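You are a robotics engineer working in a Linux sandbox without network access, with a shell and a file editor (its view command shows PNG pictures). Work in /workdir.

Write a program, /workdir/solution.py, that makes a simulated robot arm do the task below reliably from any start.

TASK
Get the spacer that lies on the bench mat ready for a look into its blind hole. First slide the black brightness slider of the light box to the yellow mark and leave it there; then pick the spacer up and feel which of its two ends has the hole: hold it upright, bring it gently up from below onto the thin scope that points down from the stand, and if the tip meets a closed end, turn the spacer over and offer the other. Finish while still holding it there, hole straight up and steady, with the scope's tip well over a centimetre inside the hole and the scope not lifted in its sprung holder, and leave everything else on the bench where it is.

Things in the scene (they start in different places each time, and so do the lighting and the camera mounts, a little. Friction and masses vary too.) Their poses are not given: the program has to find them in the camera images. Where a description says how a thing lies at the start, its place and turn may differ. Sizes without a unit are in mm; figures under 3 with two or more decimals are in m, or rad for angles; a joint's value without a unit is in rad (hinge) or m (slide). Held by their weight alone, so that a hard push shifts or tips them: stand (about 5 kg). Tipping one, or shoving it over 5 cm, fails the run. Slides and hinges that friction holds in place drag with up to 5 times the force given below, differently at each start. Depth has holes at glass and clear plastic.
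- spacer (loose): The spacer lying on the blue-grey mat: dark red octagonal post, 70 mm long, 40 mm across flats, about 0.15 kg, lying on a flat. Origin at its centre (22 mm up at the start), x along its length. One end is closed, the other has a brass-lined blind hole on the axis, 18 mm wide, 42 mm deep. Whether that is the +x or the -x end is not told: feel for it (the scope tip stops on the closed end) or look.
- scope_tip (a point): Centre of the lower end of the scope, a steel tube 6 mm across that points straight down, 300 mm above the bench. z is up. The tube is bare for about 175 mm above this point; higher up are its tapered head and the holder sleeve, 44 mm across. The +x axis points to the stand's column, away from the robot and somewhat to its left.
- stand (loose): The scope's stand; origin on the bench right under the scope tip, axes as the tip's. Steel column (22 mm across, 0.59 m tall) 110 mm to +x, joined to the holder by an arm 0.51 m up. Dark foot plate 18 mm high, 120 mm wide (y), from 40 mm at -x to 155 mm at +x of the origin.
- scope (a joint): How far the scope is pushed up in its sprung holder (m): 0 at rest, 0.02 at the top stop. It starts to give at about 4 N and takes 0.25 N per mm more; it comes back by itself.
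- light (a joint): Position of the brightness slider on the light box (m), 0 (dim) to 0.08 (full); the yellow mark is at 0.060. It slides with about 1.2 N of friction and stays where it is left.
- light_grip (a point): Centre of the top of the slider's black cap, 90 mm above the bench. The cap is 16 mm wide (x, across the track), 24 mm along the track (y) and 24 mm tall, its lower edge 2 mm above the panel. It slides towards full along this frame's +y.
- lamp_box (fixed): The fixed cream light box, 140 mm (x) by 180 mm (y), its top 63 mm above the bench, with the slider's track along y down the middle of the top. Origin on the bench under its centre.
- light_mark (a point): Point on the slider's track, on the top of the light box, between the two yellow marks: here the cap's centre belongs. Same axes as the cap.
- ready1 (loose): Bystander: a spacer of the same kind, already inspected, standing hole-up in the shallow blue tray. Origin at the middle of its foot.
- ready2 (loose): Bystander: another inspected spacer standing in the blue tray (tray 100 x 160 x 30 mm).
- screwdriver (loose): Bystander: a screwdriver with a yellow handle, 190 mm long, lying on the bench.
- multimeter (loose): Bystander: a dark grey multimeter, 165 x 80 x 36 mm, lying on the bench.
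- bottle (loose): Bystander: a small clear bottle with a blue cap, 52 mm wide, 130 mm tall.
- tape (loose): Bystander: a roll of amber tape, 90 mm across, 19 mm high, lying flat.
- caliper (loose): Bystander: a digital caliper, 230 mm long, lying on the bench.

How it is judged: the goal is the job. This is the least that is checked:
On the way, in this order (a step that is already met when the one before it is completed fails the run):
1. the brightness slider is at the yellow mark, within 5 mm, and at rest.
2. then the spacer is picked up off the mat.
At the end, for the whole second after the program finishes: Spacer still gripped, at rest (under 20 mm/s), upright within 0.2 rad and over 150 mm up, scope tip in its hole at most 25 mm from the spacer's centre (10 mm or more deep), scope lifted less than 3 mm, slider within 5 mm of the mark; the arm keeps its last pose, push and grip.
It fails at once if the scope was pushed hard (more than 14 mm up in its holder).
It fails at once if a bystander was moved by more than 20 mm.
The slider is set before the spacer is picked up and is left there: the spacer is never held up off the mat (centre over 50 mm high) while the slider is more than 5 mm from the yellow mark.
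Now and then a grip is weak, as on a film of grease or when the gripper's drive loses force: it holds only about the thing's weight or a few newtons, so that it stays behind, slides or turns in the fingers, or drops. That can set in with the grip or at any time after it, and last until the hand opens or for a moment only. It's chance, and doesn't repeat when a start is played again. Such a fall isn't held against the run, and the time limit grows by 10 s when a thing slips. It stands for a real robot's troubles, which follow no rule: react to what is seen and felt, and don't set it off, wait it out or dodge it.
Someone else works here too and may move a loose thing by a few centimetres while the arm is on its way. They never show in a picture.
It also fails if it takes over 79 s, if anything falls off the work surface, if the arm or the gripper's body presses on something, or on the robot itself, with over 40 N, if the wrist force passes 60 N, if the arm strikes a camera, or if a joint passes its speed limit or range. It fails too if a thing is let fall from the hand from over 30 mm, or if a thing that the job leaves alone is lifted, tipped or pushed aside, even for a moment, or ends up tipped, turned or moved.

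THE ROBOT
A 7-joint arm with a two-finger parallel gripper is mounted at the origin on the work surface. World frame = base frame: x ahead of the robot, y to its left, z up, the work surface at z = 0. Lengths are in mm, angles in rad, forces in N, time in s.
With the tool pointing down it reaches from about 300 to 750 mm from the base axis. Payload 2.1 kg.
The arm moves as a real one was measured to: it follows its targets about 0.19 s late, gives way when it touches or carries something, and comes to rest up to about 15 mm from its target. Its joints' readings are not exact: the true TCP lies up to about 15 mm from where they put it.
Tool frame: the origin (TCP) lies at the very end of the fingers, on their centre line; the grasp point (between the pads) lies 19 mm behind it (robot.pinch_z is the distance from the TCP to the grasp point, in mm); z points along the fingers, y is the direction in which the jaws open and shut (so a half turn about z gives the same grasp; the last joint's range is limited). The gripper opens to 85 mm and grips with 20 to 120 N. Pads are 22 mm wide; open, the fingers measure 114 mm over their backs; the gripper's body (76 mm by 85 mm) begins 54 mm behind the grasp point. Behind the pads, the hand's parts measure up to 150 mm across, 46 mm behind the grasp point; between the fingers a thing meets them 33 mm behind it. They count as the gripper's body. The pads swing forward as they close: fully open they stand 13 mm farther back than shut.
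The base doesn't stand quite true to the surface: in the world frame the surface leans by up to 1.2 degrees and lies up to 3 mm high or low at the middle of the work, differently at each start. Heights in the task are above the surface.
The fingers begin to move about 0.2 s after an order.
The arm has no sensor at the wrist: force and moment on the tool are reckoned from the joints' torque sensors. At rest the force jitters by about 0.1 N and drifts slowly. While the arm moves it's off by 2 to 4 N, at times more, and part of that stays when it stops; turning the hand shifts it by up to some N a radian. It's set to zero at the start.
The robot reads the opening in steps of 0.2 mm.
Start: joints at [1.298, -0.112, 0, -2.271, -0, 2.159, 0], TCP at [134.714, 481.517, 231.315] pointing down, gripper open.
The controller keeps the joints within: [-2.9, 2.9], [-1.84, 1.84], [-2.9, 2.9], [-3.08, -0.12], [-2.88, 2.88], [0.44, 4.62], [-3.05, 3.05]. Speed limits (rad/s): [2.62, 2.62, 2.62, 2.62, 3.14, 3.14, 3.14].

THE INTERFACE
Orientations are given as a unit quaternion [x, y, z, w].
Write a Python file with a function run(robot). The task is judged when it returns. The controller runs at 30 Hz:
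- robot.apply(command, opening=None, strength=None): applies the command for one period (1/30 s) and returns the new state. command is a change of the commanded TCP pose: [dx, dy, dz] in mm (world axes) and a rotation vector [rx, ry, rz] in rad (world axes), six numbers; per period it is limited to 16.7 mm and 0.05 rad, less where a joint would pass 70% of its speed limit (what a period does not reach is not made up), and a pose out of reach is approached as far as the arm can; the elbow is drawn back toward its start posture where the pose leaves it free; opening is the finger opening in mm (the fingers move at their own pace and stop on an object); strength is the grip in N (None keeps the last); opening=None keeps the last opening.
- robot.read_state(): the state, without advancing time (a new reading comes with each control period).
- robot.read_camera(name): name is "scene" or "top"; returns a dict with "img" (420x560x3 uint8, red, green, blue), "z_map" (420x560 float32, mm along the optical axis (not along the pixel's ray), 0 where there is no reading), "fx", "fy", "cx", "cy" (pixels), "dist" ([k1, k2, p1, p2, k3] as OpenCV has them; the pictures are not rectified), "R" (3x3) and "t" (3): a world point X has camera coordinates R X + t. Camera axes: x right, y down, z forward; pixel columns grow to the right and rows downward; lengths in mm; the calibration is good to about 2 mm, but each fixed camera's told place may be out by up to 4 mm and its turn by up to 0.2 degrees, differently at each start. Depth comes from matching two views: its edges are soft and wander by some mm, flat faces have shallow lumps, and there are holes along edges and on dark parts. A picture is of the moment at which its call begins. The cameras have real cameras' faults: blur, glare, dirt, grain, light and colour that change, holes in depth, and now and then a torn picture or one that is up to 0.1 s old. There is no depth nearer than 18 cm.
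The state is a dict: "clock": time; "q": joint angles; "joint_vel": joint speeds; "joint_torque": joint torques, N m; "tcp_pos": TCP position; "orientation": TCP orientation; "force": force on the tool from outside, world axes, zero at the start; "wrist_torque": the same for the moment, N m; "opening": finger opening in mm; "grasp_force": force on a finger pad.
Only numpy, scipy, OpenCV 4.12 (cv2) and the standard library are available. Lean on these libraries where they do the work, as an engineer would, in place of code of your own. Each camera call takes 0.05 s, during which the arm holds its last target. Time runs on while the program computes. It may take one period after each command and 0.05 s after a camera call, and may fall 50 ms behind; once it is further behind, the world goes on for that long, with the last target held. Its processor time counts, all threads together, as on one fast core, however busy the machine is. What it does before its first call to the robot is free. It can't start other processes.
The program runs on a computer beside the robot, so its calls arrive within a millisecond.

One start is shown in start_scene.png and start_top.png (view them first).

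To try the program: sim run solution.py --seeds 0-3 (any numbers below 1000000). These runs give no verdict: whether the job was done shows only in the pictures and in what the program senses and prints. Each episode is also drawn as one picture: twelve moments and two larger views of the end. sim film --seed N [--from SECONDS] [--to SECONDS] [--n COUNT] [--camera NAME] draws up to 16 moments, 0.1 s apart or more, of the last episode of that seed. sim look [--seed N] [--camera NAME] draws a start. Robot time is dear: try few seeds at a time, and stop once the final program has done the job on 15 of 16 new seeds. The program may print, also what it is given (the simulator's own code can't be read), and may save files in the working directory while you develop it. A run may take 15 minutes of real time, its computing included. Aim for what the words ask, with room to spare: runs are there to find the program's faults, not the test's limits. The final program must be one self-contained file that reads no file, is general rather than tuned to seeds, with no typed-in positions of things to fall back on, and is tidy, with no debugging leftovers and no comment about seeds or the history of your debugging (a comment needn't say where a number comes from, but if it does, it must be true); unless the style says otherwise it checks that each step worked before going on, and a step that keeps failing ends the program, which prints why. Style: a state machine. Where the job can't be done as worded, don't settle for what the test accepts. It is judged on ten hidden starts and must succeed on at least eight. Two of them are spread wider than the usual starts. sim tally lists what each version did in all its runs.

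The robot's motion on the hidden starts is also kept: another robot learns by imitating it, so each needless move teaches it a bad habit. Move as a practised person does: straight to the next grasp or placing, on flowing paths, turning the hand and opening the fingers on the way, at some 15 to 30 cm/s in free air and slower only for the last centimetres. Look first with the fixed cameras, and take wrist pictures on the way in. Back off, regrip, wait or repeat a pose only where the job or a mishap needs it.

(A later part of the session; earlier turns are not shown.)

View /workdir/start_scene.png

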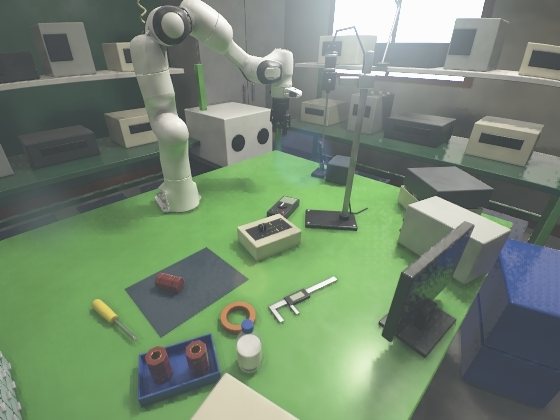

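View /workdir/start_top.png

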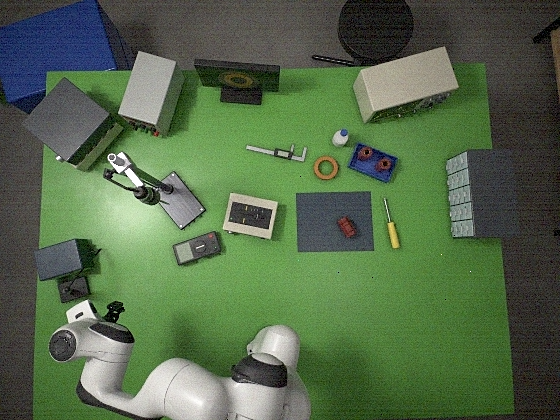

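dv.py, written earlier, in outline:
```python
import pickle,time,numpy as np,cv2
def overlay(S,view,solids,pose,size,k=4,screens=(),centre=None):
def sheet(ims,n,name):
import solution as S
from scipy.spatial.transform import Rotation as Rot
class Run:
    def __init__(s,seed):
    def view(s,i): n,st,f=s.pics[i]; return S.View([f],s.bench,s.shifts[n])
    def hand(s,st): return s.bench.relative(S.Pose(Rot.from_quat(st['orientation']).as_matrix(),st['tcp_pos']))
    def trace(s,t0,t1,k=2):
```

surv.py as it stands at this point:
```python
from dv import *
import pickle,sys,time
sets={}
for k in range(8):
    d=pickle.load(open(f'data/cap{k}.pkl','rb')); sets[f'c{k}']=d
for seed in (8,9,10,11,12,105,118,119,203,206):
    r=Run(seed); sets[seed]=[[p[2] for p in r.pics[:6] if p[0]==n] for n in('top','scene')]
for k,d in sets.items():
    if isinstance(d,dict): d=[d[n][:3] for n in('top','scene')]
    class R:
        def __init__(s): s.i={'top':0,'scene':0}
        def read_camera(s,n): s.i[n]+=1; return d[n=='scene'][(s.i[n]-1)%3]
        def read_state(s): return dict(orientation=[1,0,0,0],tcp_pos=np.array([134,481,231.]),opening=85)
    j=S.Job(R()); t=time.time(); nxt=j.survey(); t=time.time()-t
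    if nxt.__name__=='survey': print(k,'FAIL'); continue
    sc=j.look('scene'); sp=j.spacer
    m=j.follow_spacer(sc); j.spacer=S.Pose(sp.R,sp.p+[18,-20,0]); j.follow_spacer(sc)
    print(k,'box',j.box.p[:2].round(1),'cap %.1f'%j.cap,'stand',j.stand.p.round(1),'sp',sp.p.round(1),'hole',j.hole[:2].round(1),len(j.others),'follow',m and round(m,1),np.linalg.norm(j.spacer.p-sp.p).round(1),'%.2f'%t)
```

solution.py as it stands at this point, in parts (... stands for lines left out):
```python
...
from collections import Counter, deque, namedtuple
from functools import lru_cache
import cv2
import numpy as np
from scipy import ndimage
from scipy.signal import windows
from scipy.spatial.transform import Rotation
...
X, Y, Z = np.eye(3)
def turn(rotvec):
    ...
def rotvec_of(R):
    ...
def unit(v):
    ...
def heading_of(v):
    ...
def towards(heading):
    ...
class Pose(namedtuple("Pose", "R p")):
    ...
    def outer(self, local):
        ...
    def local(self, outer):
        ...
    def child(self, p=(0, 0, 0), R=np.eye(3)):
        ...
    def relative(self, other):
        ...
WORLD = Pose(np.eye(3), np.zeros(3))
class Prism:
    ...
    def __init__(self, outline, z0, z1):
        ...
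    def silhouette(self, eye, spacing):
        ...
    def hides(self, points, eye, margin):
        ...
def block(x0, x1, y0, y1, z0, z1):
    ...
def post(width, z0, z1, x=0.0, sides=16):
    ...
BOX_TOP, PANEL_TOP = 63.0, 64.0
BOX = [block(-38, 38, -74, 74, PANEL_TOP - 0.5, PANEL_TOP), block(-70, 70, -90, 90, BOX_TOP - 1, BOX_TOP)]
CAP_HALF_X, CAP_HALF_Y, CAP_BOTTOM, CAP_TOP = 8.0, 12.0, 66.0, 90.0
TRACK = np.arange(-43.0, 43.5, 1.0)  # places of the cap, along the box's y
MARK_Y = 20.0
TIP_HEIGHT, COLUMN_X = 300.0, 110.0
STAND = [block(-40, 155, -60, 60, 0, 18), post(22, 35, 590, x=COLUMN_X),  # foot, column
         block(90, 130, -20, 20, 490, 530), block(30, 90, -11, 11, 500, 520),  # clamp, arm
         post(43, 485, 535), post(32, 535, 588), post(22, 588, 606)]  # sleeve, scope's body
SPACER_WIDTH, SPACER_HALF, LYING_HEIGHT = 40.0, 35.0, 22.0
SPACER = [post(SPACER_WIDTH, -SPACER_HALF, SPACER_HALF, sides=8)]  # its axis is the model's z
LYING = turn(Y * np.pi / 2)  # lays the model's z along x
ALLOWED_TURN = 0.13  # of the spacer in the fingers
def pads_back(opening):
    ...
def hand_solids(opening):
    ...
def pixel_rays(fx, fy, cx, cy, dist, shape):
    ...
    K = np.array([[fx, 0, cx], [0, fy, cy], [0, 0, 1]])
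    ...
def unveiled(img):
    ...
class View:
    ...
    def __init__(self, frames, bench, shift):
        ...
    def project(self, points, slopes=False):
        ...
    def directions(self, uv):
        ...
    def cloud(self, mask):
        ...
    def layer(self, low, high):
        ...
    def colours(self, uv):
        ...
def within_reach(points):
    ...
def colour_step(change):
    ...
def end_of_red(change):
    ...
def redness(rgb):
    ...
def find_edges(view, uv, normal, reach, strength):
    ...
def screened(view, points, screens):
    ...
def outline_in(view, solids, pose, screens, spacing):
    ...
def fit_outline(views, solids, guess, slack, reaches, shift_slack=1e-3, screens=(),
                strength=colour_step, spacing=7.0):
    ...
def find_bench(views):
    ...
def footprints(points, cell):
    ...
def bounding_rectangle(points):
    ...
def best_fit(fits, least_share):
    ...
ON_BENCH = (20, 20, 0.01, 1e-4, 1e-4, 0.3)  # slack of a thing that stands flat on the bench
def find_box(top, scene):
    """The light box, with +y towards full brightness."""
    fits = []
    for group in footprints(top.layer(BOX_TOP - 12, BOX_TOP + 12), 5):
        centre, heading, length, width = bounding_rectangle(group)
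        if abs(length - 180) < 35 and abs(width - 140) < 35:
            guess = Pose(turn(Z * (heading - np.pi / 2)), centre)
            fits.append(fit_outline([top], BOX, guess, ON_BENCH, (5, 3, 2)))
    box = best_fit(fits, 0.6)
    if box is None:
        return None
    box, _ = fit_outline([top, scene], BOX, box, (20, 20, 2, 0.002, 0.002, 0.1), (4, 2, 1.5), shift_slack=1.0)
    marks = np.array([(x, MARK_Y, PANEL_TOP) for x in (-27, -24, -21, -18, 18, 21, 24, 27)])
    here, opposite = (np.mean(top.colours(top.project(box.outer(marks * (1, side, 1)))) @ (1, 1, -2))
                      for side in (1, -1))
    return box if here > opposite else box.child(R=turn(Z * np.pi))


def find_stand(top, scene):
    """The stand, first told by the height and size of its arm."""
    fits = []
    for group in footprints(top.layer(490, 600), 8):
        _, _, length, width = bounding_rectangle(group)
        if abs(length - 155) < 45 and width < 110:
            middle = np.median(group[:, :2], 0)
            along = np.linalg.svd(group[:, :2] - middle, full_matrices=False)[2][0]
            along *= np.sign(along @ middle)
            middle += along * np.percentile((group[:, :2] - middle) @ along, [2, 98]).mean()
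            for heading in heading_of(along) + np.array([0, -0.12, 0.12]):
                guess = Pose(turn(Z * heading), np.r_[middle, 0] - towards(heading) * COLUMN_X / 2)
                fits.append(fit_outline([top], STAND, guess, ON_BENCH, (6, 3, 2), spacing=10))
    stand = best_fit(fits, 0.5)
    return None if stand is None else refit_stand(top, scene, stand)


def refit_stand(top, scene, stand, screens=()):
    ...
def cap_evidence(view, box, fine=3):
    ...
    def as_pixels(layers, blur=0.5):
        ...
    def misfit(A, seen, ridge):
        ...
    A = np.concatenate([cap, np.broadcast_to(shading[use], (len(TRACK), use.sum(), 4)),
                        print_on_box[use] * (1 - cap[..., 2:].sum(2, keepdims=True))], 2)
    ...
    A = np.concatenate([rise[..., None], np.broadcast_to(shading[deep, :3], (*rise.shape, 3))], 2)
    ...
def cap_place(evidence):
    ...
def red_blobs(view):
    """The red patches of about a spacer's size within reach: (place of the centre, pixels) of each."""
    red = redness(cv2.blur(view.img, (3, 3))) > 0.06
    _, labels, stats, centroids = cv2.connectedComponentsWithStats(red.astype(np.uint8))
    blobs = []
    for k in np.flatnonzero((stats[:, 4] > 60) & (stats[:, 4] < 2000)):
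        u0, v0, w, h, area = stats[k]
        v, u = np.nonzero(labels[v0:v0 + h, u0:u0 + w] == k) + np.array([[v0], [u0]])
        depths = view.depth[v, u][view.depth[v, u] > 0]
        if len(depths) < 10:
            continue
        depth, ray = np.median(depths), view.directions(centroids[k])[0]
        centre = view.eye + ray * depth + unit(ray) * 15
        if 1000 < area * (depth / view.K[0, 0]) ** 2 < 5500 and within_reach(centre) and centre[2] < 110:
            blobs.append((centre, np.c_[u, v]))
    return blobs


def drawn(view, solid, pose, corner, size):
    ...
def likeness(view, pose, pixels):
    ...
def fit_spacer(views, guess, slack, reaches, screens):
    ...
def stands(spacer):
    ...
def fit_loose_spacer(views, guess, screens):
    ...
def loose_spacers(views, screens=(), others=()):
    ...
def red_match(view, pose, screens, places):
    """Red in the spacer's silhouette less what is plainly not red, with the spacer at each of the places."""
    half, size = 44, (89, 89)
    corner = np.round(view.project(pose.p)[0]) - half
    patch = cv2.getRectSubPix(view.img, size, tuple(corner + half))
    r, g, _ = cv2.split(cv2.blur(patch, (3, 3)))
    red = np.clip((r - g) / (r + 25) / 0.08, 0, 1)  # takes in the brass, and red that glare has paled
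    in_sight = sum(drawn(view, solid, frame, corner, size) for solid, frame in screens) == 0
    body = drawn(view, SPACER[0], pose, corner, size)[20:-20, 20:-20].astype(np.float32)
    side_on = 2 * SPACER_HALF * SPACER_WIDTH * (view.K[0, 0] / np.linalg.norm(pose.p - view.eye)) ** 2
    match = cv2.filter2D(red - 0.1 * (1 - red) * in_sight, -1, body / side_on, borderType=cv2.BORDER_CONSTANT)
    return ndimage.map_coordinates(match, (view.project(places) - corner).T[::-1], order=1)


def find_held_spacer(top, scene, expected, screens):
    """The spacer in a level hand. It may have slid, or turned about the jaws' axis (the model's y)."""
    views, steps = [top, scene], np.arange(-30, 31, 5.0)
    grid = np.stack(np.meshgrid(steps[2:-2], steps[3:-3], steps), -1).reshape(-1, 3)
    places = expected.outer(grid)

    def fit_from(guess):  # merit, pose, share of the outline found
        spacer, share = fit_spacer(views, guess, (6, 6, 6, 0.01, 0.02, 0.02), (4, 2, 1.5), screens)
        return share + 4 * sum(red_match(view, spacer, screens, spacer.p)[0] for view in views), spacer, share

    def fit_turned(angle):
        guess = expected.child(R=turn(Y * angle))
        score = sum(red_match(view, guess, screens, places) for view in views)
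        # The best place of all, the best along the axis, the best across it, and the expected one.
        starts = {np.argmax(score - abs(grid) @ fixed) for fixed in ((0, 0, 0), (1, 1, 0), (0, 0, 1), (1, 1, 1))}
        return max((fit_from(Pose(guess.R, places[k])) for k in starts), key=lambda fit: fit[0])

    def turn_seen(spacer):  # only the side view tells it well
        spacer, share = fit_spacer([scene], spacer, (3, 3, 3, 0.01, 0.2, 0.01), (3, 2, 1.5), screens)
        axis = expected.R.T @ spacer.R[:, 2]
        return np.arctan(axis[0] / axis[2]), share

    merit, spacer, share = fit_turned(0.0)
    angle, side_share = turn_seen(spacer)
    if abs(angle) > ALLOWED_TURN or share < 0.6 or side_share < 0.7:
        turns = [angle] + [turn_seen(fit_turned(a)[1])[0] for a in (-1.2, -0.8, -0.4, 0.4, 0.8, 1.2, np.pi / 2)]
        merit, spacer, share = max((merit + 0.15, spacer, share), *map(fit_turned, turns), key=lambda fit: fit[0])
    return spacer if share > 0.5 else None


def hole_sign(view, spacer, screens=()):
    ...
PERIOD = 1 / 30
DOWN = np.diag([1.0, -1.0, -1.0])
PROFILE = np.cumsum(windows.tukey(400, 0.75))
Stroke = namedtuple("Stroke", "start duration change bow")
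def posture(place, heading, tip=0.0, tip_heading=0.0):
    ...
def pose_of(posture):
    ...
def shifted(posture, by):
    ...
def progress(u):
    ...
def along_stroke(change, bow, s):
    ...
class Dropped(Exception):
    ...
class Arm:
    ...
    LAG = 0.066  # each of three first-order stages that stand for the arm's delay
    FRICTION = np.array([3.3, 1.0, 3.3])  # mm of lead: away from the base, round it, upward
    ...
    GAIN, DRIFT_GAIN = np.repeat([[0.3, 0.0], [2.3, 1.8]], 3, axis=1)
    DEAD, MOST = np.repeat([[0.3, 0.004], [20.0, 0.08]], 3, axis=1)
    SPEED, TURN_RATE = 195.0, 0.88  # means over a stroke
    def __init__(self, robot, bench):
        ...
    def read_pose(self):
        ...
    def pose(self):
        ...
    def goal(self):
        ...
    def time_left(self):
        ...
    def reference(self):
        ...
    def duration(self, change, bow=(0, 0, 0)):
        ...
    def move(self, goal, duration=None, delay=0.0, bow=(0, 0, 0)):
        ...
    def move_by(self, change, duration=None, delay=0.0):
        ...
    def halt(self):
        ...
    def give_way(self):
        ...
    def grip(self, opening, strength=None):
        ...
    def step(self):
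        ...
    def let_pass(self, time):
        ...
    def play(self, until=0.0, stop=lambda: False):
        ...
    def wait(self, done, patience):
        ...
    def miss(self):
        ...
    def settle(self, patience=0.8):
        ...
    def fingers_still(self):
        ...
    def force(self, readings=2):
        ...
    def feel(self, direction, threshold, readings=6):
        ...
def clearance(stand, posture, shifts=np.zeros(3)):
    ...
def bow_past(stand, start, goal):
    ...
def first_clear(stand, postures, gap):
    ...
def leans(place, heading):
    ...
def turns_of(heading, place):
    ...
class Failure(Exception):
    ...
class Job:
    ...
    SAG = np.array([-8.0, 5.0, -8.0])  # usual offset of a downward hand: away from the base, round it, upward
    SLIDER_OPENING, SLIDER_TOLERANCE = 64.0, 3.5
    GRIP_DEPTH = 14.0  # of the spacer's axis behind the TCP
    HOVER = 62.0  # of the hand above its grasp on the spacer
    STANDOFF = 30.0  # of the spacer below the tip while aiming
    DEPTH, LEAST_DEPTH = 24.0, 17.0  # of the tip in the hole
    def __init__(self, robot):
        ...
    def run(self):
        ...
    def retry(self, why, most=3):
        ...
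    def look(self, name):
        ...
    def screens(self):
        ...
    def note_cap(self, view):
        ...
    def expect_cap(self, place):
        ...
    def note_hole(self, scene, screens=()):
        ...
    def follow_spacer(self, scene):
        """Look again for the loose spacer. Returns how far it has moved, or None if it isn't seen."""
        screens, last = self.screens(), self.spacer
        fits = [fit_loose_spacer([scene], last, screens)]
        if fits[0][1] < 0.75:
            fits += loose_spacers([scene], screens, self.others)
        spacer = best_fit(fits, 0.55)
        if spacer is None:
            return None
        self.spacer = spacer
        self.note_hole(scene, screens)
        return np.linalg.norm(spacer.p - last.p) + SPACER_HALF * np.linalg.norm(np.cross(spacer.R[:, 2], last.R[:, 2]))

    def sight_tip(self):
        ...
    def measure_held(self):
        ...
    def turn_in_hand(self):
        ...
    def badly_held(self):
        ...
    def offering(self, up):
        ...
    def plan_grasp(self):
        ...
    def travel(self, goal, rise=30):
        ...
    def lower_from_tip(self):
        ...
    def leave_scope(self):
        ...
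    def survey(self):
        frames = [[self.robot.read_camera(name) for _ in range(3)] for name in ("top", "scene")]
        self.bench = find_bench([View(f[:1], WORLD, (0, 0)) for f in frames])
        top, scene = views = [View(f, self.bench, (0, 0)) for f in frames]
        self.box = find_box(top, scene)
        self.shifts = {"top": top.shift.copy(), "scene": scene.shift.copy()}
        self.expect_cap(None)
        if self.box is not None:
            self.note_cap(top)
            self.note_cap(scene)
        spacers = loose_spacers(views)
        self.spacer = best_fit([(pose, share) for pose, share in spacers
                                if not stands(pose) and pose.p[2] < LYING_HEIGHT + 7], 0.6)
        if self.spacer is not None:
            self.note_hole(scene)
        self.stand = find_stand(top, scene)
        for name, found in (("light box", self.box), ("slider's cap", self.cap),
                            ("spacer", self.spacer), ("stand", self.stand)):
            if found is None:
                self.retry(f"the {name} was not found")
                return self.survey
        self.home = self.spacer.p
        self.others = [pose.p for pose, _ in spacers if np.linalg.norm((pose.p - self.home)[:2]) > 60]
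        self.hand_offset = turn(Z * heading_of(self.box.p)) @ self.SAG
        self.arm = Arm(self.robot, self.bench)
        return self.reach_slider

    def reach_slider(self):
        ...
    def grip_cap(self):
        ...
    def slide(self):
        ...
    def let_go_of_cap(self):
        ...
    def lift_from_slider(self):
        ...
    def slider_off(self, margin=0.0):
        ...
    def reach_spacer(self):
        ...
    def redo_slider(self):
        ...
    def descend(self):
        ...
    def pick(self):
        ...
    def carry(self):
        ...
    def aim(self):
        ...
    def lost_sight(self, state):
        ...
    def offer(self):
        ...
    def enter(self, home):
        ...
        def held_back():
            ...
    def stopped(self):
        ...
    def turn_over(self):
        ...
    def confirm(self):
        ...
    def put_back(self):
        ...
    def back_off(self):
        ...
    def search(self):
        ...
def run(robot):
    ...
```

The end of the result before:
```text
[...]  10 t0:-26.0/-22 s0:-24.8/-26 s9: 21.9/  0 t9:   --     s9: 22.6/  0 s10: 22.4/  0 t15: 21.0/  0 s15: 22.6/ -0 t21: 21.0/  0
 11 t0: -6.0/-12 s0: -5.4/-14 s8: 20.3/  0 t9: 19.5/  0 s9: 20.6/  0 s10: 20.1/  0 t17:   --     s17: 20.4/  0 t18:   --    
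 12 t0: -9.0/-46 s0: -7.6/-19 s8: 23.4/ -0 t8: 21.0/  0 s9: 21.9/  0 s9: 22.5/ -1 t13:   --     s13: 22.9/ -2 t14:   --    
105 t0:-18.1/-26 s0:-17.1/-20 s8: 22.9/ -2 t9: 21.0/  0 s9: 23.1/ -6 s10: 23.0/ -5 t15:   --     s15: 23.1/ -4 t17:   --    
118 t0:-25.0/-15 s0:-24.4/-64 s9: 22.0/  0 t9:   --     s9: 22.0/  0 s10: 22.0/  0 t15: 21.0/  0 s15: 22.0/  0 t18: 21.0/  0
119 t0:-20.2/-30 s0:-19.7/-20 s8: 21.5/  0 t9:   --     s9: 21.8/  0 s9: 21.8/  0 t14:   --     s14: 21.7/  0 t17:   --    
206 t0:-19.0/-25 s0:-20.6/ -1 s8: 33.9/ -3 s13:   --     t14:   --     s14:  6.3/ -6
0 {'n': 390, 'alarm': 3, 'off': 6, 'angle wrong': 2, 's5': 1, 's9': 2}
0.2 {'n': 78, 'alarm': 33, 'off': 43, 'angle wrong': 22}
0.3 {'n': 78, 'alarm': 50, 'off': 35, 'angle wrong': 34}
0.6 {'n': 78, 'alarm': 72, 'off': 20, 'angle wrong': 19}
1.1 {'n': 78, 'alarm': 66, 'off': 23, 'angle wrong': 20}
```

```bash
cd /workdir && cat > v7.py <<'P'
from dv import *
r=Run(203); ims=[]
sp=S.Pose(S.turn(S.Z*np.arctan2(.81,-.58))@S.LYING,np.array([378.6,-296.8,21]))
for i in (3,10,17):
    v=r.view(i); print(S.red_blobs(v) and [(c.round(),len(p)) for c,p in S.red_blobs(v)])
    p,sh=S.fit_loose_spacer([v],sp,()); print(p.p,sh, S.fit_loose_spacer([v],S.Pose(sp.R,sp.p+[18,-20,0]),())[1])
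    ims.append(overlay(S,v,S.SPACER,p,(300,300),5)); u=v.project(sp.p)[0].astype(int); print(v.img[u[1]-4:u[1]+5:4,u[0]],(v.depth[u[1]-8:u[1]+9,u[0]-8:u[0]+9]>0).mean())
    img=v.img
    v.img=np.repeat(np.clip(S.redness(cv2.blur(img,(3,3)))/.12,0,1)[...,None]*255,3,2); ims.append(crop(v,sp.p,(300,300),5))
    b=cv2.blur(img,(3,3)); v.img=np.repeat(np.clip((b[...,0]-b[...,1])/(b[...,0]+25)/.16,0,1)[...,None]*255,3,2); ims.append(crop(v,sp.p,(300,300),5))
    ims.append(cv2.resize(img.astype(np.uint8)[:,:,::-1],(400,300)))
cv2.imwrite('pics/a.png',np.vstack([np.hstack(ims[i:i+4]) for i in(0,4,8)]))
P
python3 v7.py
```

View /workdir/pics/a.png

```text
[(array([ 663., -325.,   34.]), 321)]
[ 379.16 -297.86   20.89] 0.6229508196721312 0.25806451612903225
[[242.25 183.96 151.18]
 [220.39 160.29 123.86]
 [216.75 167.57 132.96]] 0.9792387543252595
[(array([ 664., -324.,   33.]), 349)]
[ 379.34 -297.94   20.96] 0.5901639344262295 0.3387096774193548
[[242.43 188.56 154.44]
 [217.29 158.03 122.11]
 [217.29 170.6  134.68]] 0.986159169550173
[(array([ 663., -324.,   33.]), 334)]
[ 378.62 -297.61   20.85] 0.5967741935483871 0.2903225806451613
[[242.25 185.79 153.  ]
 [224.04 160.29 127.5 ]
 [216.75 167.57 129.32]] 0.972318339100346
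```

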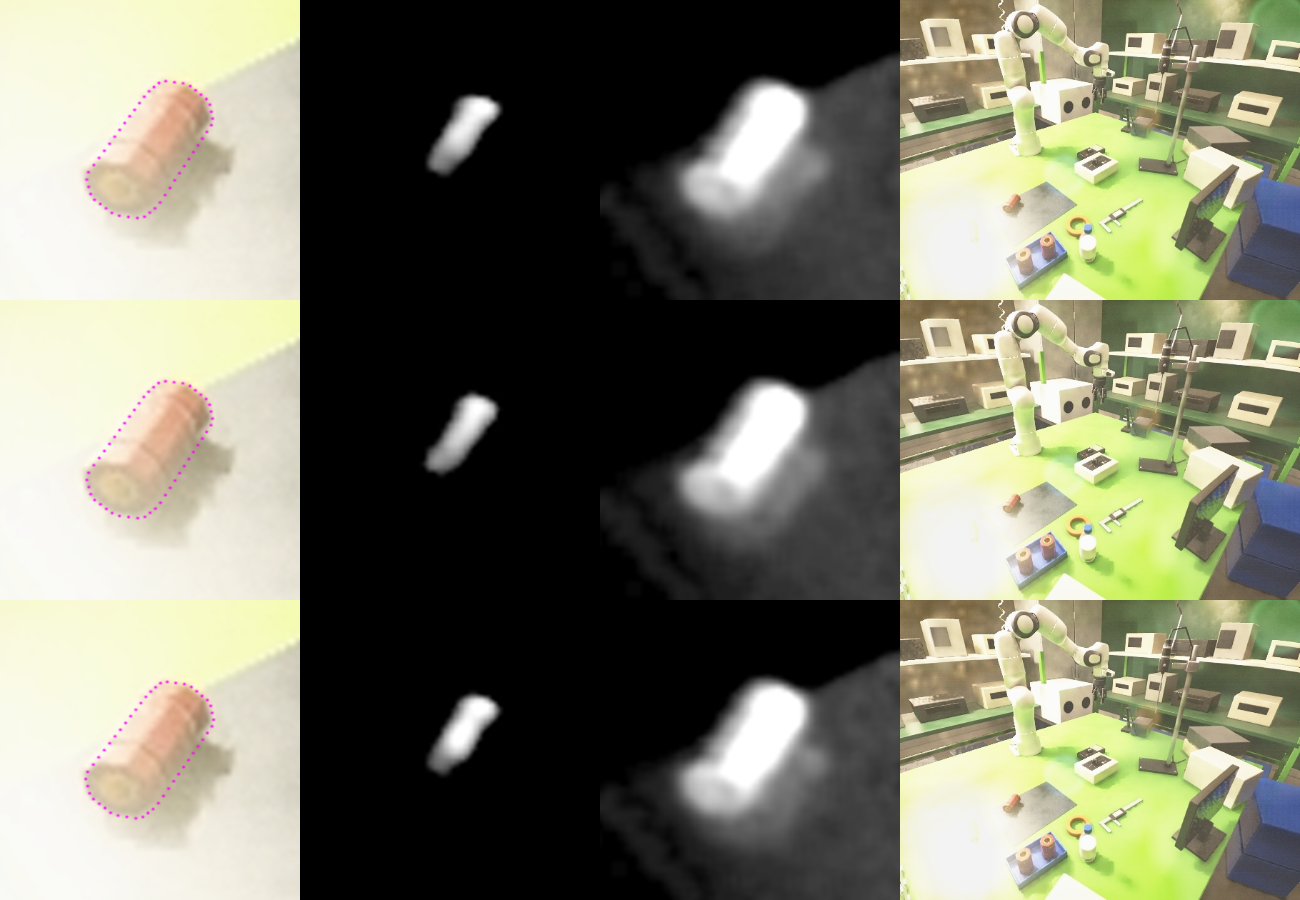

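```bash
cd /workdir && python3 - <<'P'
s=open('solution.py').read()
s=s.replace("if 1000 < area * (depth","if 400 < area * (depth").replace("(stats[:, 4] > 60)","(stats[:, 4] > 40)")
s=s.replace('''            fits += loose_spacers([scene], screens, self.others)
''','''            fits += [(pose, share) for pose, share in loose_spacers([scene], screens, self.others)
                     if np.linalg.norm(pose.p - last.p) < 100]
''').replace("spacer = best_fit(fits, 0.55)","spacer = best_fit(fits, 0.5)")
open('solution.py','w').write(s)
P
python3 surv.py | tail -4
cat > veil.py <<'P'
from dv import *
import pickle,sys,io,contextlib
sets={}
for k in range(8):
    d=pickle.load(open(f'data/cap{k}.pkl','rb')); sets[f'c{k}']=[d[n][:3] for n in('top','scene')]
for seed in (8,9,10,11,12,105,118,119,203,206):
    r=Run(seed); sets[seed]=[[p[2] for p in r.pics[:6] if p[0]==n] for n in('top','scene')]
def job(d):
    class R:
        def __init__(s): s.i={'top':0,'scene':0}
        def read_camera(s,n): s.i[n]+=1; return d[n=='scene'][(s.i[n]-1)%3]
        def read_state(s): return dict(orientation=[1,0,0,0],tcp_pos=np.array([134,481,231.]),opening=85)
    j=S.Job(R()); o=io.StringIO()
    with contextlib.redirect_stdout(o): ok=j.survey().__name__!='survey'
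    return j,ok,o.getvalue().strip()
rng=np.random.default_rng(1); n=0
for k,d in sets.items():
    j0,_,_=job(d)
    for cam in (0,1):
        for name,c in (('spacer',j0.spacer.p),('box',j0.box.p),('stand',j0.stand.p+[0,0,200])):
            v=S.View(d[cam][:1],j0.bench,(0,0)); u=v.project(c)[0]+rng.normal(0,15,2)
            yy,xx=np.mgrid[:420,:560]; a=(0.72*np.exp(-((xx-u[0])**2+(yy-u[1])**2)/2/130**2))[...,None]
            e=[list(d[0]),list(d[1])]; e[cam]=[dict(f,img=(f['img']*(1-a)+a*np.array([255,246,228])+rng.normal(0,1,(420,560,1))).clip(0,255).astype(np.uint8)) for f in d[cam]]
            j,ok,msg=job(e); n+=1
            if not ok: print(k,cam,name,msg); continue
            sp=j.spacer; hole=j.hole@j0.hole; j.spacer=S.Pose(sp.R,sp.p+[18,-20,0]); m=j.follow_spacer(j.look('scene'))
            err=np.array([np.linalg.norm(j.box.outer((0,20,0))-j0.box.outer((0,20,0))),abs(j.cap-j0.cap),np.linalg.norm(j.stand.p-j0.stand.p),np.linalg.norm(sp.p-j0.spacer.p),np.linalg.norm(j.spacer.p-j0.spacer.p)])
            if (err>(2.5,2,3,4,6)).any() or hole<0: print(k,cam,name,err.round(1),'lost' if m is None else '','hole flipped' if hole<0 else '')
print(n)
P
python3 veil.py
```

```text
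118 box [586.3 -88. ] cap -25.1 stand [552.5 316.9  -1.3] sp [ 444.5 -210.9   22.5] hole [ 0.6 -0.8] 4 follow 2.1 2.1 0.13
119 box [478.2  13.3] cap -20.0 stand [539.1 282.2  -1.2] sp [ 453.5 -195.7   21.6] hole [ 0.8 -0.6] 3 follow 2.4 1.3 0.12
203 box [446.3 133.4] cap -15.0 stand [594.  373.9   2.5] sp [ 378.6 -296.8   20.9] hole [ 0.6 -0.8] 3 follow 1.8 26.9 0.12
206 box [493.1 110.2] cap -19.0 stand [599.9 303.4  -1.8] sp [ 480.7 -146.7   21.7] hole [-1.  -0.3] 5 follow 0.5 0.8 0.12
c1 1 spacer [ 0.3  0.   0.2  0.7 27.6] lost 
c2 1 spacer [ 0.1  0.   0.1  0.5 26.8] lost 
c2 1 box [ 0.1  0.   0.1  0.1 26.9] lost 
c3 1 spacer [ 0.1  0.   0.3  0.3 26.8] lost 
c4 1 spacer [ 0.1  0.   0.1  0.4 26.9] lost 
c5 1 spacer [ 0.   0.3  0.3  0.2 27. ] lost hole flipped
c5 1 box [ 0.2  0.6  0.1  0.4 27. ] lost 
c6 1 spacer [ 0.2  0.   0.1  0.3 27. ] lost 
c7 1 spacer [ 0.1  0.   0.2  0.1 15.1]  
9 0 spacer [40.  78.   0.3  0.3  1.1]  
9 1 spacer [ 0.1  0.   0.3  0.3 27.1] lost 
10 1 spacer [ 0.3  0.   0.2  0.3 27.1] lost 
10 1 box [ 0.2  0.   0.3  0.3 26.9] lost 
11 1 spacer [ 0.   0.   0.1  0.2 27. ] lost 
118 1 spacer [ 0.1  0.2  0.1  0.3 26.7] lost 
119 1 spacer [ 0.1  0.   0.3  0.3 17.8]  
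203 0 spacer the spacer was not found
203 0 box [ 0.   0.   0.2  0.1 26.8] lost 
203 0 stand [ 0.   0.   0.1  0.1 26.9] lost 
203 1 spacer [ 0.2  0.   0.3  0.2 26.7] lost 
203 1 box [ 0.2  0.   0.   0.2 26.7] lost 
203 1 stand [ 0.3  0.   0.1  0.1 26.8] lost 
206 1 spacer [ 0.2  0.   0.3  0.5 27.4] lost 
206 1 box [ 0.3  0.   0.3  0.4 10.9]  
108
```

```bash
cd /workdir && python3 - <<'P'
s=open('solution.py').read()
old=s[s.index("    marks = np.array([(x, MARK_Y"):s.index("def find_stand")]
new='''    return max(box, box.child(R=turn(Z * np.pi)), key=lambda way: sum(marks_seen(view, way) for view in (top, scene)))


def marks_seen(view, box):
    """How much yellower the places of the two marks are than the panel just before and after them."""
    before, on, after = (np.mean(view.colours(view.project(box.outer(
        [(x, MARK_Y + along, PANEL_TOP) for x in (-27, -24, -21, -18, 18, 21, 24, 27)]))) @ (1, 1, -2))
        for along in (-10, 0, 10))
    return on - (before + after) / 2


'''
s=s.replace(old,new)
s=s.replace('''    red = np.clip((r - g) / (r + 25) / 0.08, 0, 1)  # takes in the brass, and red that glare has paled
''','''    red = (r - g) / (r + 25)  # takes in the brass, and red that glare has paled
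    red = np.clip((red - max(np.percentile(red, 75), 0)) / 0.08, 0, 1)
''')
s=s.replace('''def find_held_spacer(''','''def fits_nearby(view, last, screens):
    """Fits (pose, share) of a loose spacer that may have been nudged from where it was."""
    steps = np.arange(-40, 41, 4.0)
    places = last.p + np.stack(np.meshgrid(steps, steps, 0), -1).reshape(-1, 3)
    guesses = [Pose(turn(Z * angle) @ last.R, last.p) for angle in (0, -0.35, 0.35)]
    return [fit_loose_spacer([view], Pose(g.R, places[red_match(view, g, screens, places).argmax()]), screens)
            for g in guesses]


def find_held_spacer(''')
s=s.replace('''        if fits[0][1] < 0.75:
''','''        if fits[0][1] < 0.75:
            fits += fits_nearby(scene, last, screens)
''')
open('solution.py','w').write(s)
P
awk 'length>120' solution.py; python3 veil.py; python3 surv.py; python3 held3.py 3
```

```text
c5 1 spacer [0.  0.3 0.3 0.2 0.8]  hole flipped
203 0 spacer the spacer was not found
108
c0 box [607.4  39.1] cap -14.0 stand [452.5 181.2  -1.8] sp [ 442.9 -289.7   21. ] hole [0. 0.] 7 follow 1.6 0.7 0.18
c1 box [450.1  49.6] cap -30.0 stand [425.6 344.8  -0.9] sp [ 444.  -312.1   22.2] hole [0. 0.] 4 follow 2.1 0.8 0.12
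c2 box [536.2  87.4] cap -21.0 stand [439.5 343.9   2.2] sp [ 506.8 -218.1   21. ] hole [-0.2 -1. ] 4 follow 1.8 0.9 0.12
c3 box [440.8  52.7] cap -20.1 stand [613.8 187.6   0.2] sp [ 377.  -226.9   22. ] hole [0. 0.] 4 follow 3.5 1.6 0.12
c4 box [633.1  -6.8] cap -9.0 stand [543.2 351.6  -2.1] sp [ 397.8 -220.2   22.5] hole [ 0.7 -0.7] 4 follow 2.3 1.2 0.13
c5 box [557.2 108. ] cap -15.1 stand [502.6 346.3   0.4] sp [ 498.8 -199.    21.4] hole [-0.4  0.9] 5 follow 2.0 1.0 0.12
c6 box [558.4 -30.4] cap -38.0 stand [476.3 265.6  -1. ] sp [ 410.  -250.8   21.1] hole [-0.1  1. ] 4 follow 2.6 2.0 0.12
c7 box [432.1  59.7] cap -12.0 stand [564.4 220.1  -2.1] sp [ 416.1 -334.6   23.6] hole [ 0.2 -1. ] 4 follow 0.9 0.8 0.11
8 box [567.3  41.9] cap -36.1 stand [495.9 378.2  -4.6] sp [ 470.  -240.7   20.8] hole [-0.9 -0.3] 4 follow 1.3 0.9 0.11
9 box [541.3  62.8] cap -39.0 stand [619.5 223.   -0.3] sp [ 382.5 -194.7   22.8] hole [0. 0.] 4 follow 1.2 1.2 0.11
10 box [610.8 -15.3] cap -26.0 stand [558.4 264.2  -0.2] sp [ 506.1 -210.1   21.9] hole [ 1.  -0.3] 4 follow 1.1 1.1 0.12
11 box [441.1  86.2] cap -5.9 stand [608.  208.5   1.6] sp [ 410.1 -313.7   22.1] hole [ 0.6 -0.8] 4 follow 1.3 1.1 0.11
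12 box [504.8  74.9] cap -9.0 stand [646.  209.3  -1.3] sp [ 412.5 -210.5   22.1] hole [0. 0.] 4 follow 0.5 0.4 0.11
105 box [456.3 103. ] cap -18.0 stand [648.6 214.    0.8] sp [ 438.  -258.1   21. ] hole [1.  0.2] 4 follow 0.9 0.5 0.12
118 box [586.3 -88. ] cap -25.1 stand [552.5 316.9  -1.3] sp [ 444.5 -210.9   22.5] hole [ 0.6 -0.8] 4 follow 2.1 1.4 0.13
119 box [478.2  13.3] cap -20.0 stand [539.1 282.2  -1.2] sp [ 453.5 -195.7   21.6] hole [ 0.8 -0.6] 3 follow 2.4 1.1 0.12
203 box [446.3 133.4] cap -15.0 stand [594.  373.9   2.5] sp [ 378.6 -296.8   20.9] hole [ 0.6 -0.8] 3 follow 1.4 1.4 0.11
206 box [493.1 110.2] cap -19.0 stand [599.9 303.4  -1.8] sp [ 480.7 -146.7   21.7] hole [-1.  -0.3] 5 follow 0.5 0.3 0.13
0 {'n': 390, 'alarm': 2, 'off': 5, 'angle wrong': 1, 's9': 2}
0.2 {'n': 78, 'alarm': 32, 'off': 43, 'angle wrong': 22}
0.3 {'n': 78, 'alarm': 50, 'off': 35, 'angle wrong': 34}
0.6 {'n': 78, 'alarm': 71, 'off': 18, 'angle wrong': 17}
1.1 {'n': 78, 'alarm': 68, 'off': 24, 'angle wrong': 21}
```

```bash
cd /workdir && python3 - <<'P'
s=open('solution.py').read()
s=s.replace("[pose.p for pose, _ in spacers if np.linalg.norm((pose.p - self.home)[:2]) > 60]","[pose.p for pose, share in spacers if share > 0.4 and np.linalg.norm(pose.p - self.home) > 60]")
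open('solution.py','w').write(s)
v=open('veil.py').read()
a=v.index("        for name,c in"); b=v.index("            j,ok,msg=job(e)")
v=v[:a]+'''        for name,(g,sg,bl) in dict(dim=(.4,4,0),dark=(.25,3,0),blur=(1,1,1.0),bright=(1.7,1,0)).items():
            def deg(im):
                im=im.astype(np.float32)
                if bl: im=cv2.GaussianBlur(im,(0,0),bl)
                return (im*g+rng.normal(0,sg,(420,560,1))+cv2.GaussianBlur(rng.normal(0,sg*1.5,(420,560,3)),(0,0),1)).clip(0,255).astype(np.uint8)
            e=[list(d[0]),list(d[1])]; e[cam]=[dict(f,img=deg(f['img'])) for f in d[cam]]
'''+v[b:]
open('dim.py','w').write(v)
P
awk 'length>120' solution.py; python3 dim.py
```

```text
c0 0 bright [40.3 28.4  0.5  0.8  0.7]  
c1 1 dark [ 1.5  0.   2.2  3.1 29.5] lost 
c2 1 dim [ 0.3  0.   0.4  0.8 26.8] lost 
c2 1 dark [ 0.2  0.   0.3  1.3 26.3] lost 
c2 1 bright [44.  42.   1.7  3.6  1.7]  
c3 1 bright [5.7 0.7 1.8 6.  4.9]  
c4 1 bright [4.5 0.  2.6 4.7 2.3]  
c5 1 dim [ 0.6  0.4  0.4  0.7 10. ]  
c5 1 dark [ 0.6  0.4  0.4  0.8 27. ] lost 
c6 1 bright [42.3 76.   5.8  4.8  5.6]  
8 1 bright [3.4 0.9 1.  3.1 2.4]  
9 0 bright [40.4 77.   0.2  3.5  3.1]  
9 1 dark [40.8 78.   1.2  1.4  1. ]  
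9 1 bright [44.4 78.   2.   4.8  2.7]  
10 1 bright [5.4 0.  2.7 4.6 1.9]  
11 0 bright the light box was not found
11 1 dark [ 0.3  0.   0.7  0.7 27.2] lost 
12 1 bright [40.2 18.   0.8  1.8  1.3]  
105 0 bright [40.1 35.7  0.9  0.9  0.8]  
118 0 bright [40.3 49.4  0.4  1.4  1.1]  
118 1 bright [4.1 4.3 1.  3.4 3.3]  
119 1 bright [38.3 41.   2.1  2.5  4.8]  
203 0 bright [40.  29.1  0.2  0.5  0.8]  
203 1 dim [ 0.6  0.   0.6  0.8 26.3] lost 
203 1 dark [ 0.9  0.   0.9  2.  25.2] lost 
203 1 blur [ 0.3  0.1  0.9  0.7 26.6] lost 
203 1 bright [ 0.5  0.1  0.7  1.7 25.7] lost hole flipped
206 1 dark the stand was not found
144
```

```bash
cd /workdir && python3 - <<'P'
v=open('veil.py').read()
v=v[:v.index("rng=np")]+'''
ims=[]
for k,d in sets.items():
    j0,_,_=job(d); out=[]
    for g in (1,1.3,1.7):
        for cam,n in enumerate(('top','scene')):
            v=S.View([dict(f,img=(f['img']*float(g)).clip(0,255).astype(np.uint8)) for f in d[cam]],j0.bench,j0.shifts[n])
            out.append('%4.0f/%4.0f'%tuple(S.marks_seen(v,b) for b in (j0.box,j0.box.child(R=S.turn(S.Z*np.pi)))))
            if k in('c0','c2','c6',9,118) and g!=1.3: ims.append(overlay(S,v,S.BOX,j0.box,(320,250),3))
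    print(k,' | '.join(out), 'heading of +y %.0f'%np.degrees(S.heading_of(j0.box.R[:,1])))
sheet(ims,4,'a')
'''
open('marks.py','w').write(v)
P
python3 marks.py
```

View /workdir/pics/a.png

```text
c0   32/   1 |   24/  -0 |   10/   2 |   -2/  -0 |  -25/   4 |  -16/  -7 heading of +y 86
c1   38/   5 |   30/   1 |   17/   6 |   38/   1 |   -4/   9 |   51/   2 heading of +y 60
c2   17/  -0 |   18/  -0 |    9/   0 |   -4/   1 |    1/   0 |  -23/   1 heading of +y 116
c3   12/   0 |   18/  -2 |   -4/   0 |  -16/  -5 |  -28/ -10 |  -12/  -2 heading of +y 92
c4   37/  -1 |   43/   1 |   -1/  -0 |   23/   2 |  -22/  -3 |    6/  -1 heading of +y 77
c5   35/  -4 |   20/   1 |   42/  -6 |   25/   2 |   21/  -7 |    8/   2 heading of +y 99
c6   28/  -0 |   53/  -1 |   21/   0 |   15/  -1 |   23/   3 |  -36/  -2 heading of +y 68
c7   30/   1 |   13/  -0 |   -5/  -0 |   16/  -0 |  -13/  -0 |   11/  -0 heading of +y 101
8   35/  -1 |   43/   1 |   45/  -1 |  -15/   4 |   24/  -1 |  -20/  -1 heading of +y 91
9   -5/  -1 |   16/  -0 |  -15/  -1 |  -20/  -0 |  -17/  -2 |  -31/  -1 heading of +y 111
10   21/   0 |   24/  -1 |    6/   1 |   -7/   1 |   -1/   0 |   -8/  -1 heading of +y 115
11   12/   2 |   19/  -0 |    7/   4 |   16/  -1 |   -8/   2 |   -2/  -1 heading of +y 84
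12   13/  -1 |   22/   0 |   -8/  -1 |   11/  -0 |   -8/  -0 |  -13/   2 heading of +y 96
105   33/  -0 |   19/  -0 |   -8/  -2 |   24/  -1 |  -29/  -5 |    2/   0 heading of +y 109
118   31/  -1 |   11/  -3 |  -16/  -1 |    0/   6 |  -24/  -1 |    0/  21 heading of +y 93
119   11/   0 |   30/   0 |   -8/  -0 |   14/   0 |  -27/   0 |   -5/  -1 heading of +y 97
203   47/  -0 |   11/  -1 |   58/  -0 |  -37/  -2 |  -13/  -1 |  -42/  -3 heading of +y 90
206   33/  -0 |   11/  -0 |   44/  -1 |   15/   0 |   17/  -0 |   19/  -0 heading of +y 137
```

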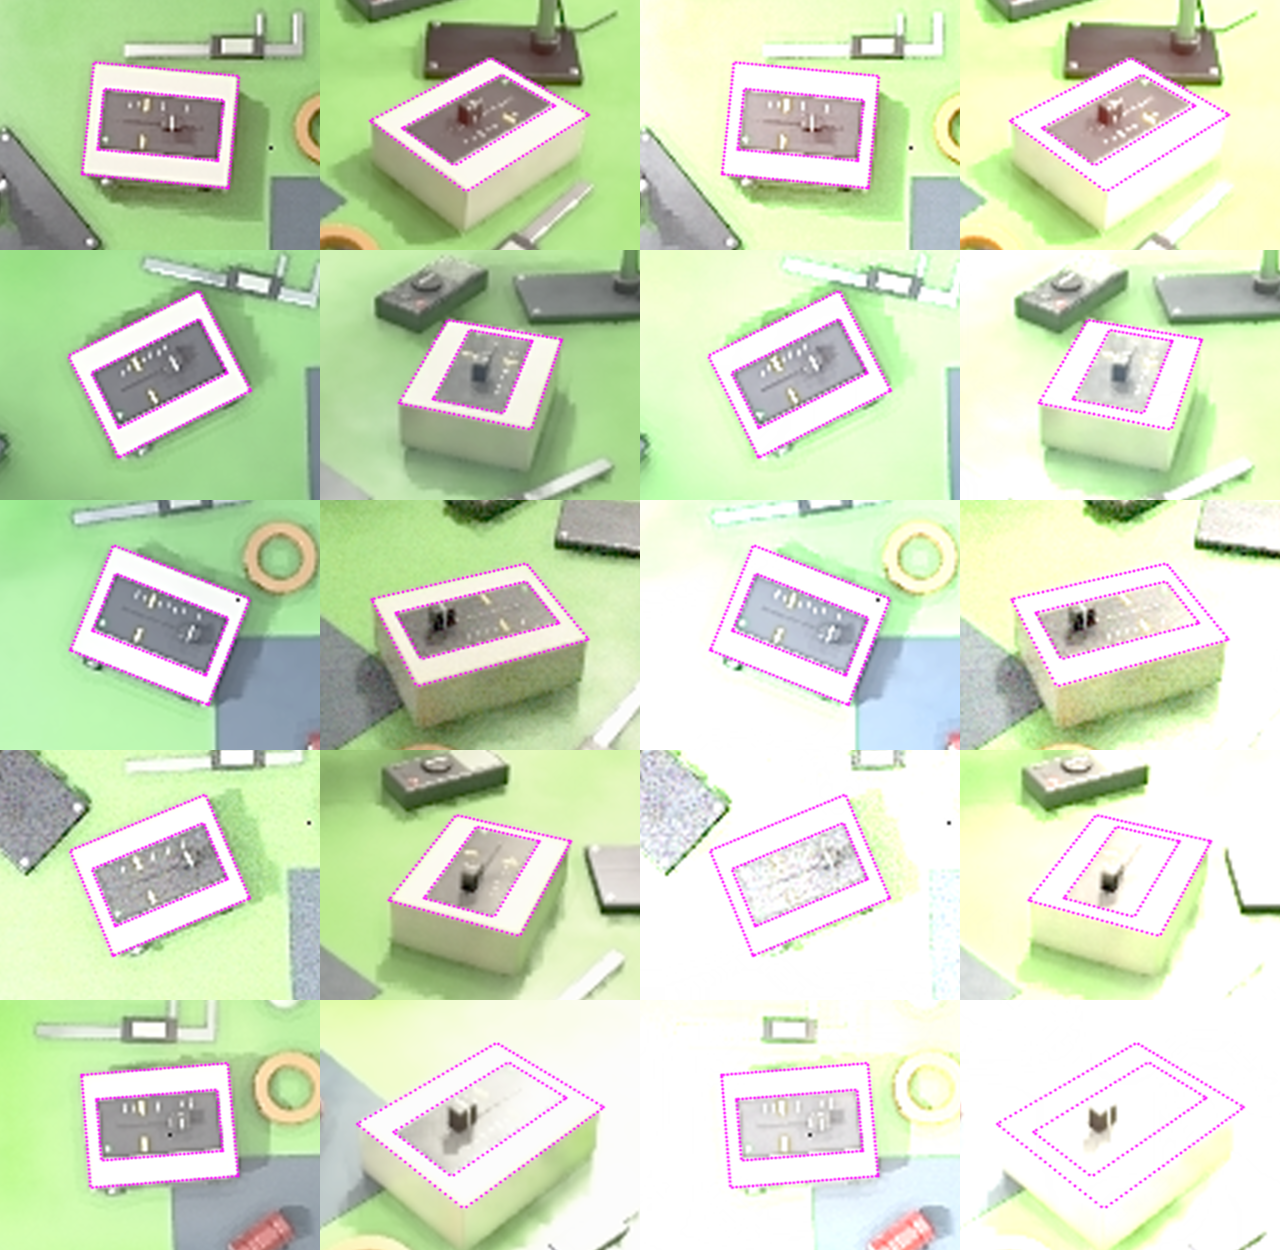

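```bash
cd /workdir && python3 - <<'P'
s=open('solution.py').read()
old=s[s.index("def marks_seen"):s.index("def find_stand")]
new='''def marks_seen(view, box):
    """How much brighter the fainter of the two marks is than the panel just before and after it."""
    places = [(side * x, MARK_Y + y, PANEL_TOP) for y in (-6, 0, 6) for side in (1, -1) for x in (17, 20, 23, 26)]
    before, on, after = view.colours(view.project(box.outer(places)))[:, 0].reshape(3, 2, -1).mean(2)
    return np.min(on - (before + after) / 2)


'''
open('solution.py','w').write(s.replace(old,new))
P
awk 'length>120' solution.py; python3 marks.py; python3 dim.py; python3 veil.py
```

```text
c0  112/  -1 |  -13/   8 |  100/  -1 |  -13/  10 |   74/  -1 |   -4/  13 heading of +y 86
c1  126/  -0 |   62/ -21 |  145/  -0 |   81/ -27 |  134/   0 |  106/ -35 heading of +y 60
c2  141/  -5 |   32/  -9 |  129/  -7 |   29/ -10 |  103/  -9 |    5/  -3 heading of +y 116
c3   64/   1 |   32/   4 |   75/   1 |   18/   6 |   38/   1 |   -0/   6 heading of +y 92
c4  144/  -1 |   26/  -0 |  140/  -1 |   35/  -0 |  119/  -1 |   35/  -0 heading of +y 77
c5  100/   3 |   38/  -1 |  130/   3 |   50/  -1 |  154/   5 |   55/  -2 heading of +y 99
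c6  136/  -2 |   78/ -54 |  123/  -2 |   71/ -70 |   91/  -3 |   23/ -86 heading of +y 68
c7  142/ -10 |    4/  -9 |  136/ -13 |    5/ -11 |  112/ -17 |    6/ -15 heading of +y 101
8   80/   1 |   74/  18 |  104/   2 |   53/  24 |  134/   2 |   34/  20 heading of +y 91
9  110/  11 |   14/ -10 |   72/  14 |    1/ -12 |   20/   6 |    0/ -16 heading of +y 111
10  141/   0 |   22/   2 |  133/   0 |   11/   3 |  110/  -0 |    0/   0 heading of +y 115
11   99/   1 |    6/  -1 |   45/   2 |    8/  -2 |    0/   0 |   11/  -2 heading of +y 84
12  158/   1 |   25/  -1 |  139/   1 |   36/  -1 |  112/   2 |   35/  -1 heading of +y 96
105  127/  -6 |   33/   3 |  117/  -8 |   43/   3 |   85/ -10 |   40/   4 heading of +y 109
118  127/  -3 |    2/ -76 |  101/  -4 |    0/ -95 |   60/  -5 |    0/ -87 heading of +y 93
119  133/   1 |   30/   6 |  112/   2 |   38/   8 |   75/   2 |   39/  11 heading of +y 97
203  109/  -2 |  -25/  -3 |  142/  -2 |  -33/  -4 |  141/  -3 |  -27/  -6 heading of +y 90
206   91/  -1 |   33/  -5 |  118/  -1 |   43/  -6 |  131/  -2 |   56/  -8 heading of +y 137
c1 1 dark [ 1.5  0.   2.2  3.1 29.5] lost 
c2 1 dim [ 0.3  0.   0.4  0.8 26.8] lost 
c2 1 dark [ 0.2  0.   0.3  1.3 26.3] lost 
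c2 1 bright [4.2 0.  1.7 3.6 1.7]  
c3 1 bright [5.7 0.7 1.8 6.  4.9]  
c4 1 bright [4.5 0.  2.6 4.7 2.3]  
c5 1 dim [ 0.6  0.4  0.4  0.7 10. ]  
c5 1 dark [ 0.6  0.4  0.4  0.8 27. ] lost 
c6 1 bright [5.4 0.  5.8 4.8 5.6]  
8 1 bright [3.4 0.9 1.  3.1 2.4]  
9 1 bright [4.9 0.  2.  4.8 2.7]  
10 1 bright [5.4 0.  2.7 4.6 1.9]  
11 0 bright the light box was not found
11 1 dark [ 0.3  0.   0.7  0.7 27.2] lost 
118 1 bright [4.1 4.3 1.  3.4 3.3]  
203 1 dim [ 0.6  0.   0.6  0.8 26.3] lost 
203 1 dark [ 0.9  0.   0.9  2.  25.2] lost 
203 1 blur [ 0.3  0.1  0.9  0.7 26.6] lost 
203 1 bright [ 0.5  0.1  0.7  1.7 25.7] lost hole flipped
206 1 dark the stand was not found
144
c5 1 spacer [0.  0.3 0.3 0.2 0.8]  hole flipped
203 0 spacer the spacer was not found
108
```

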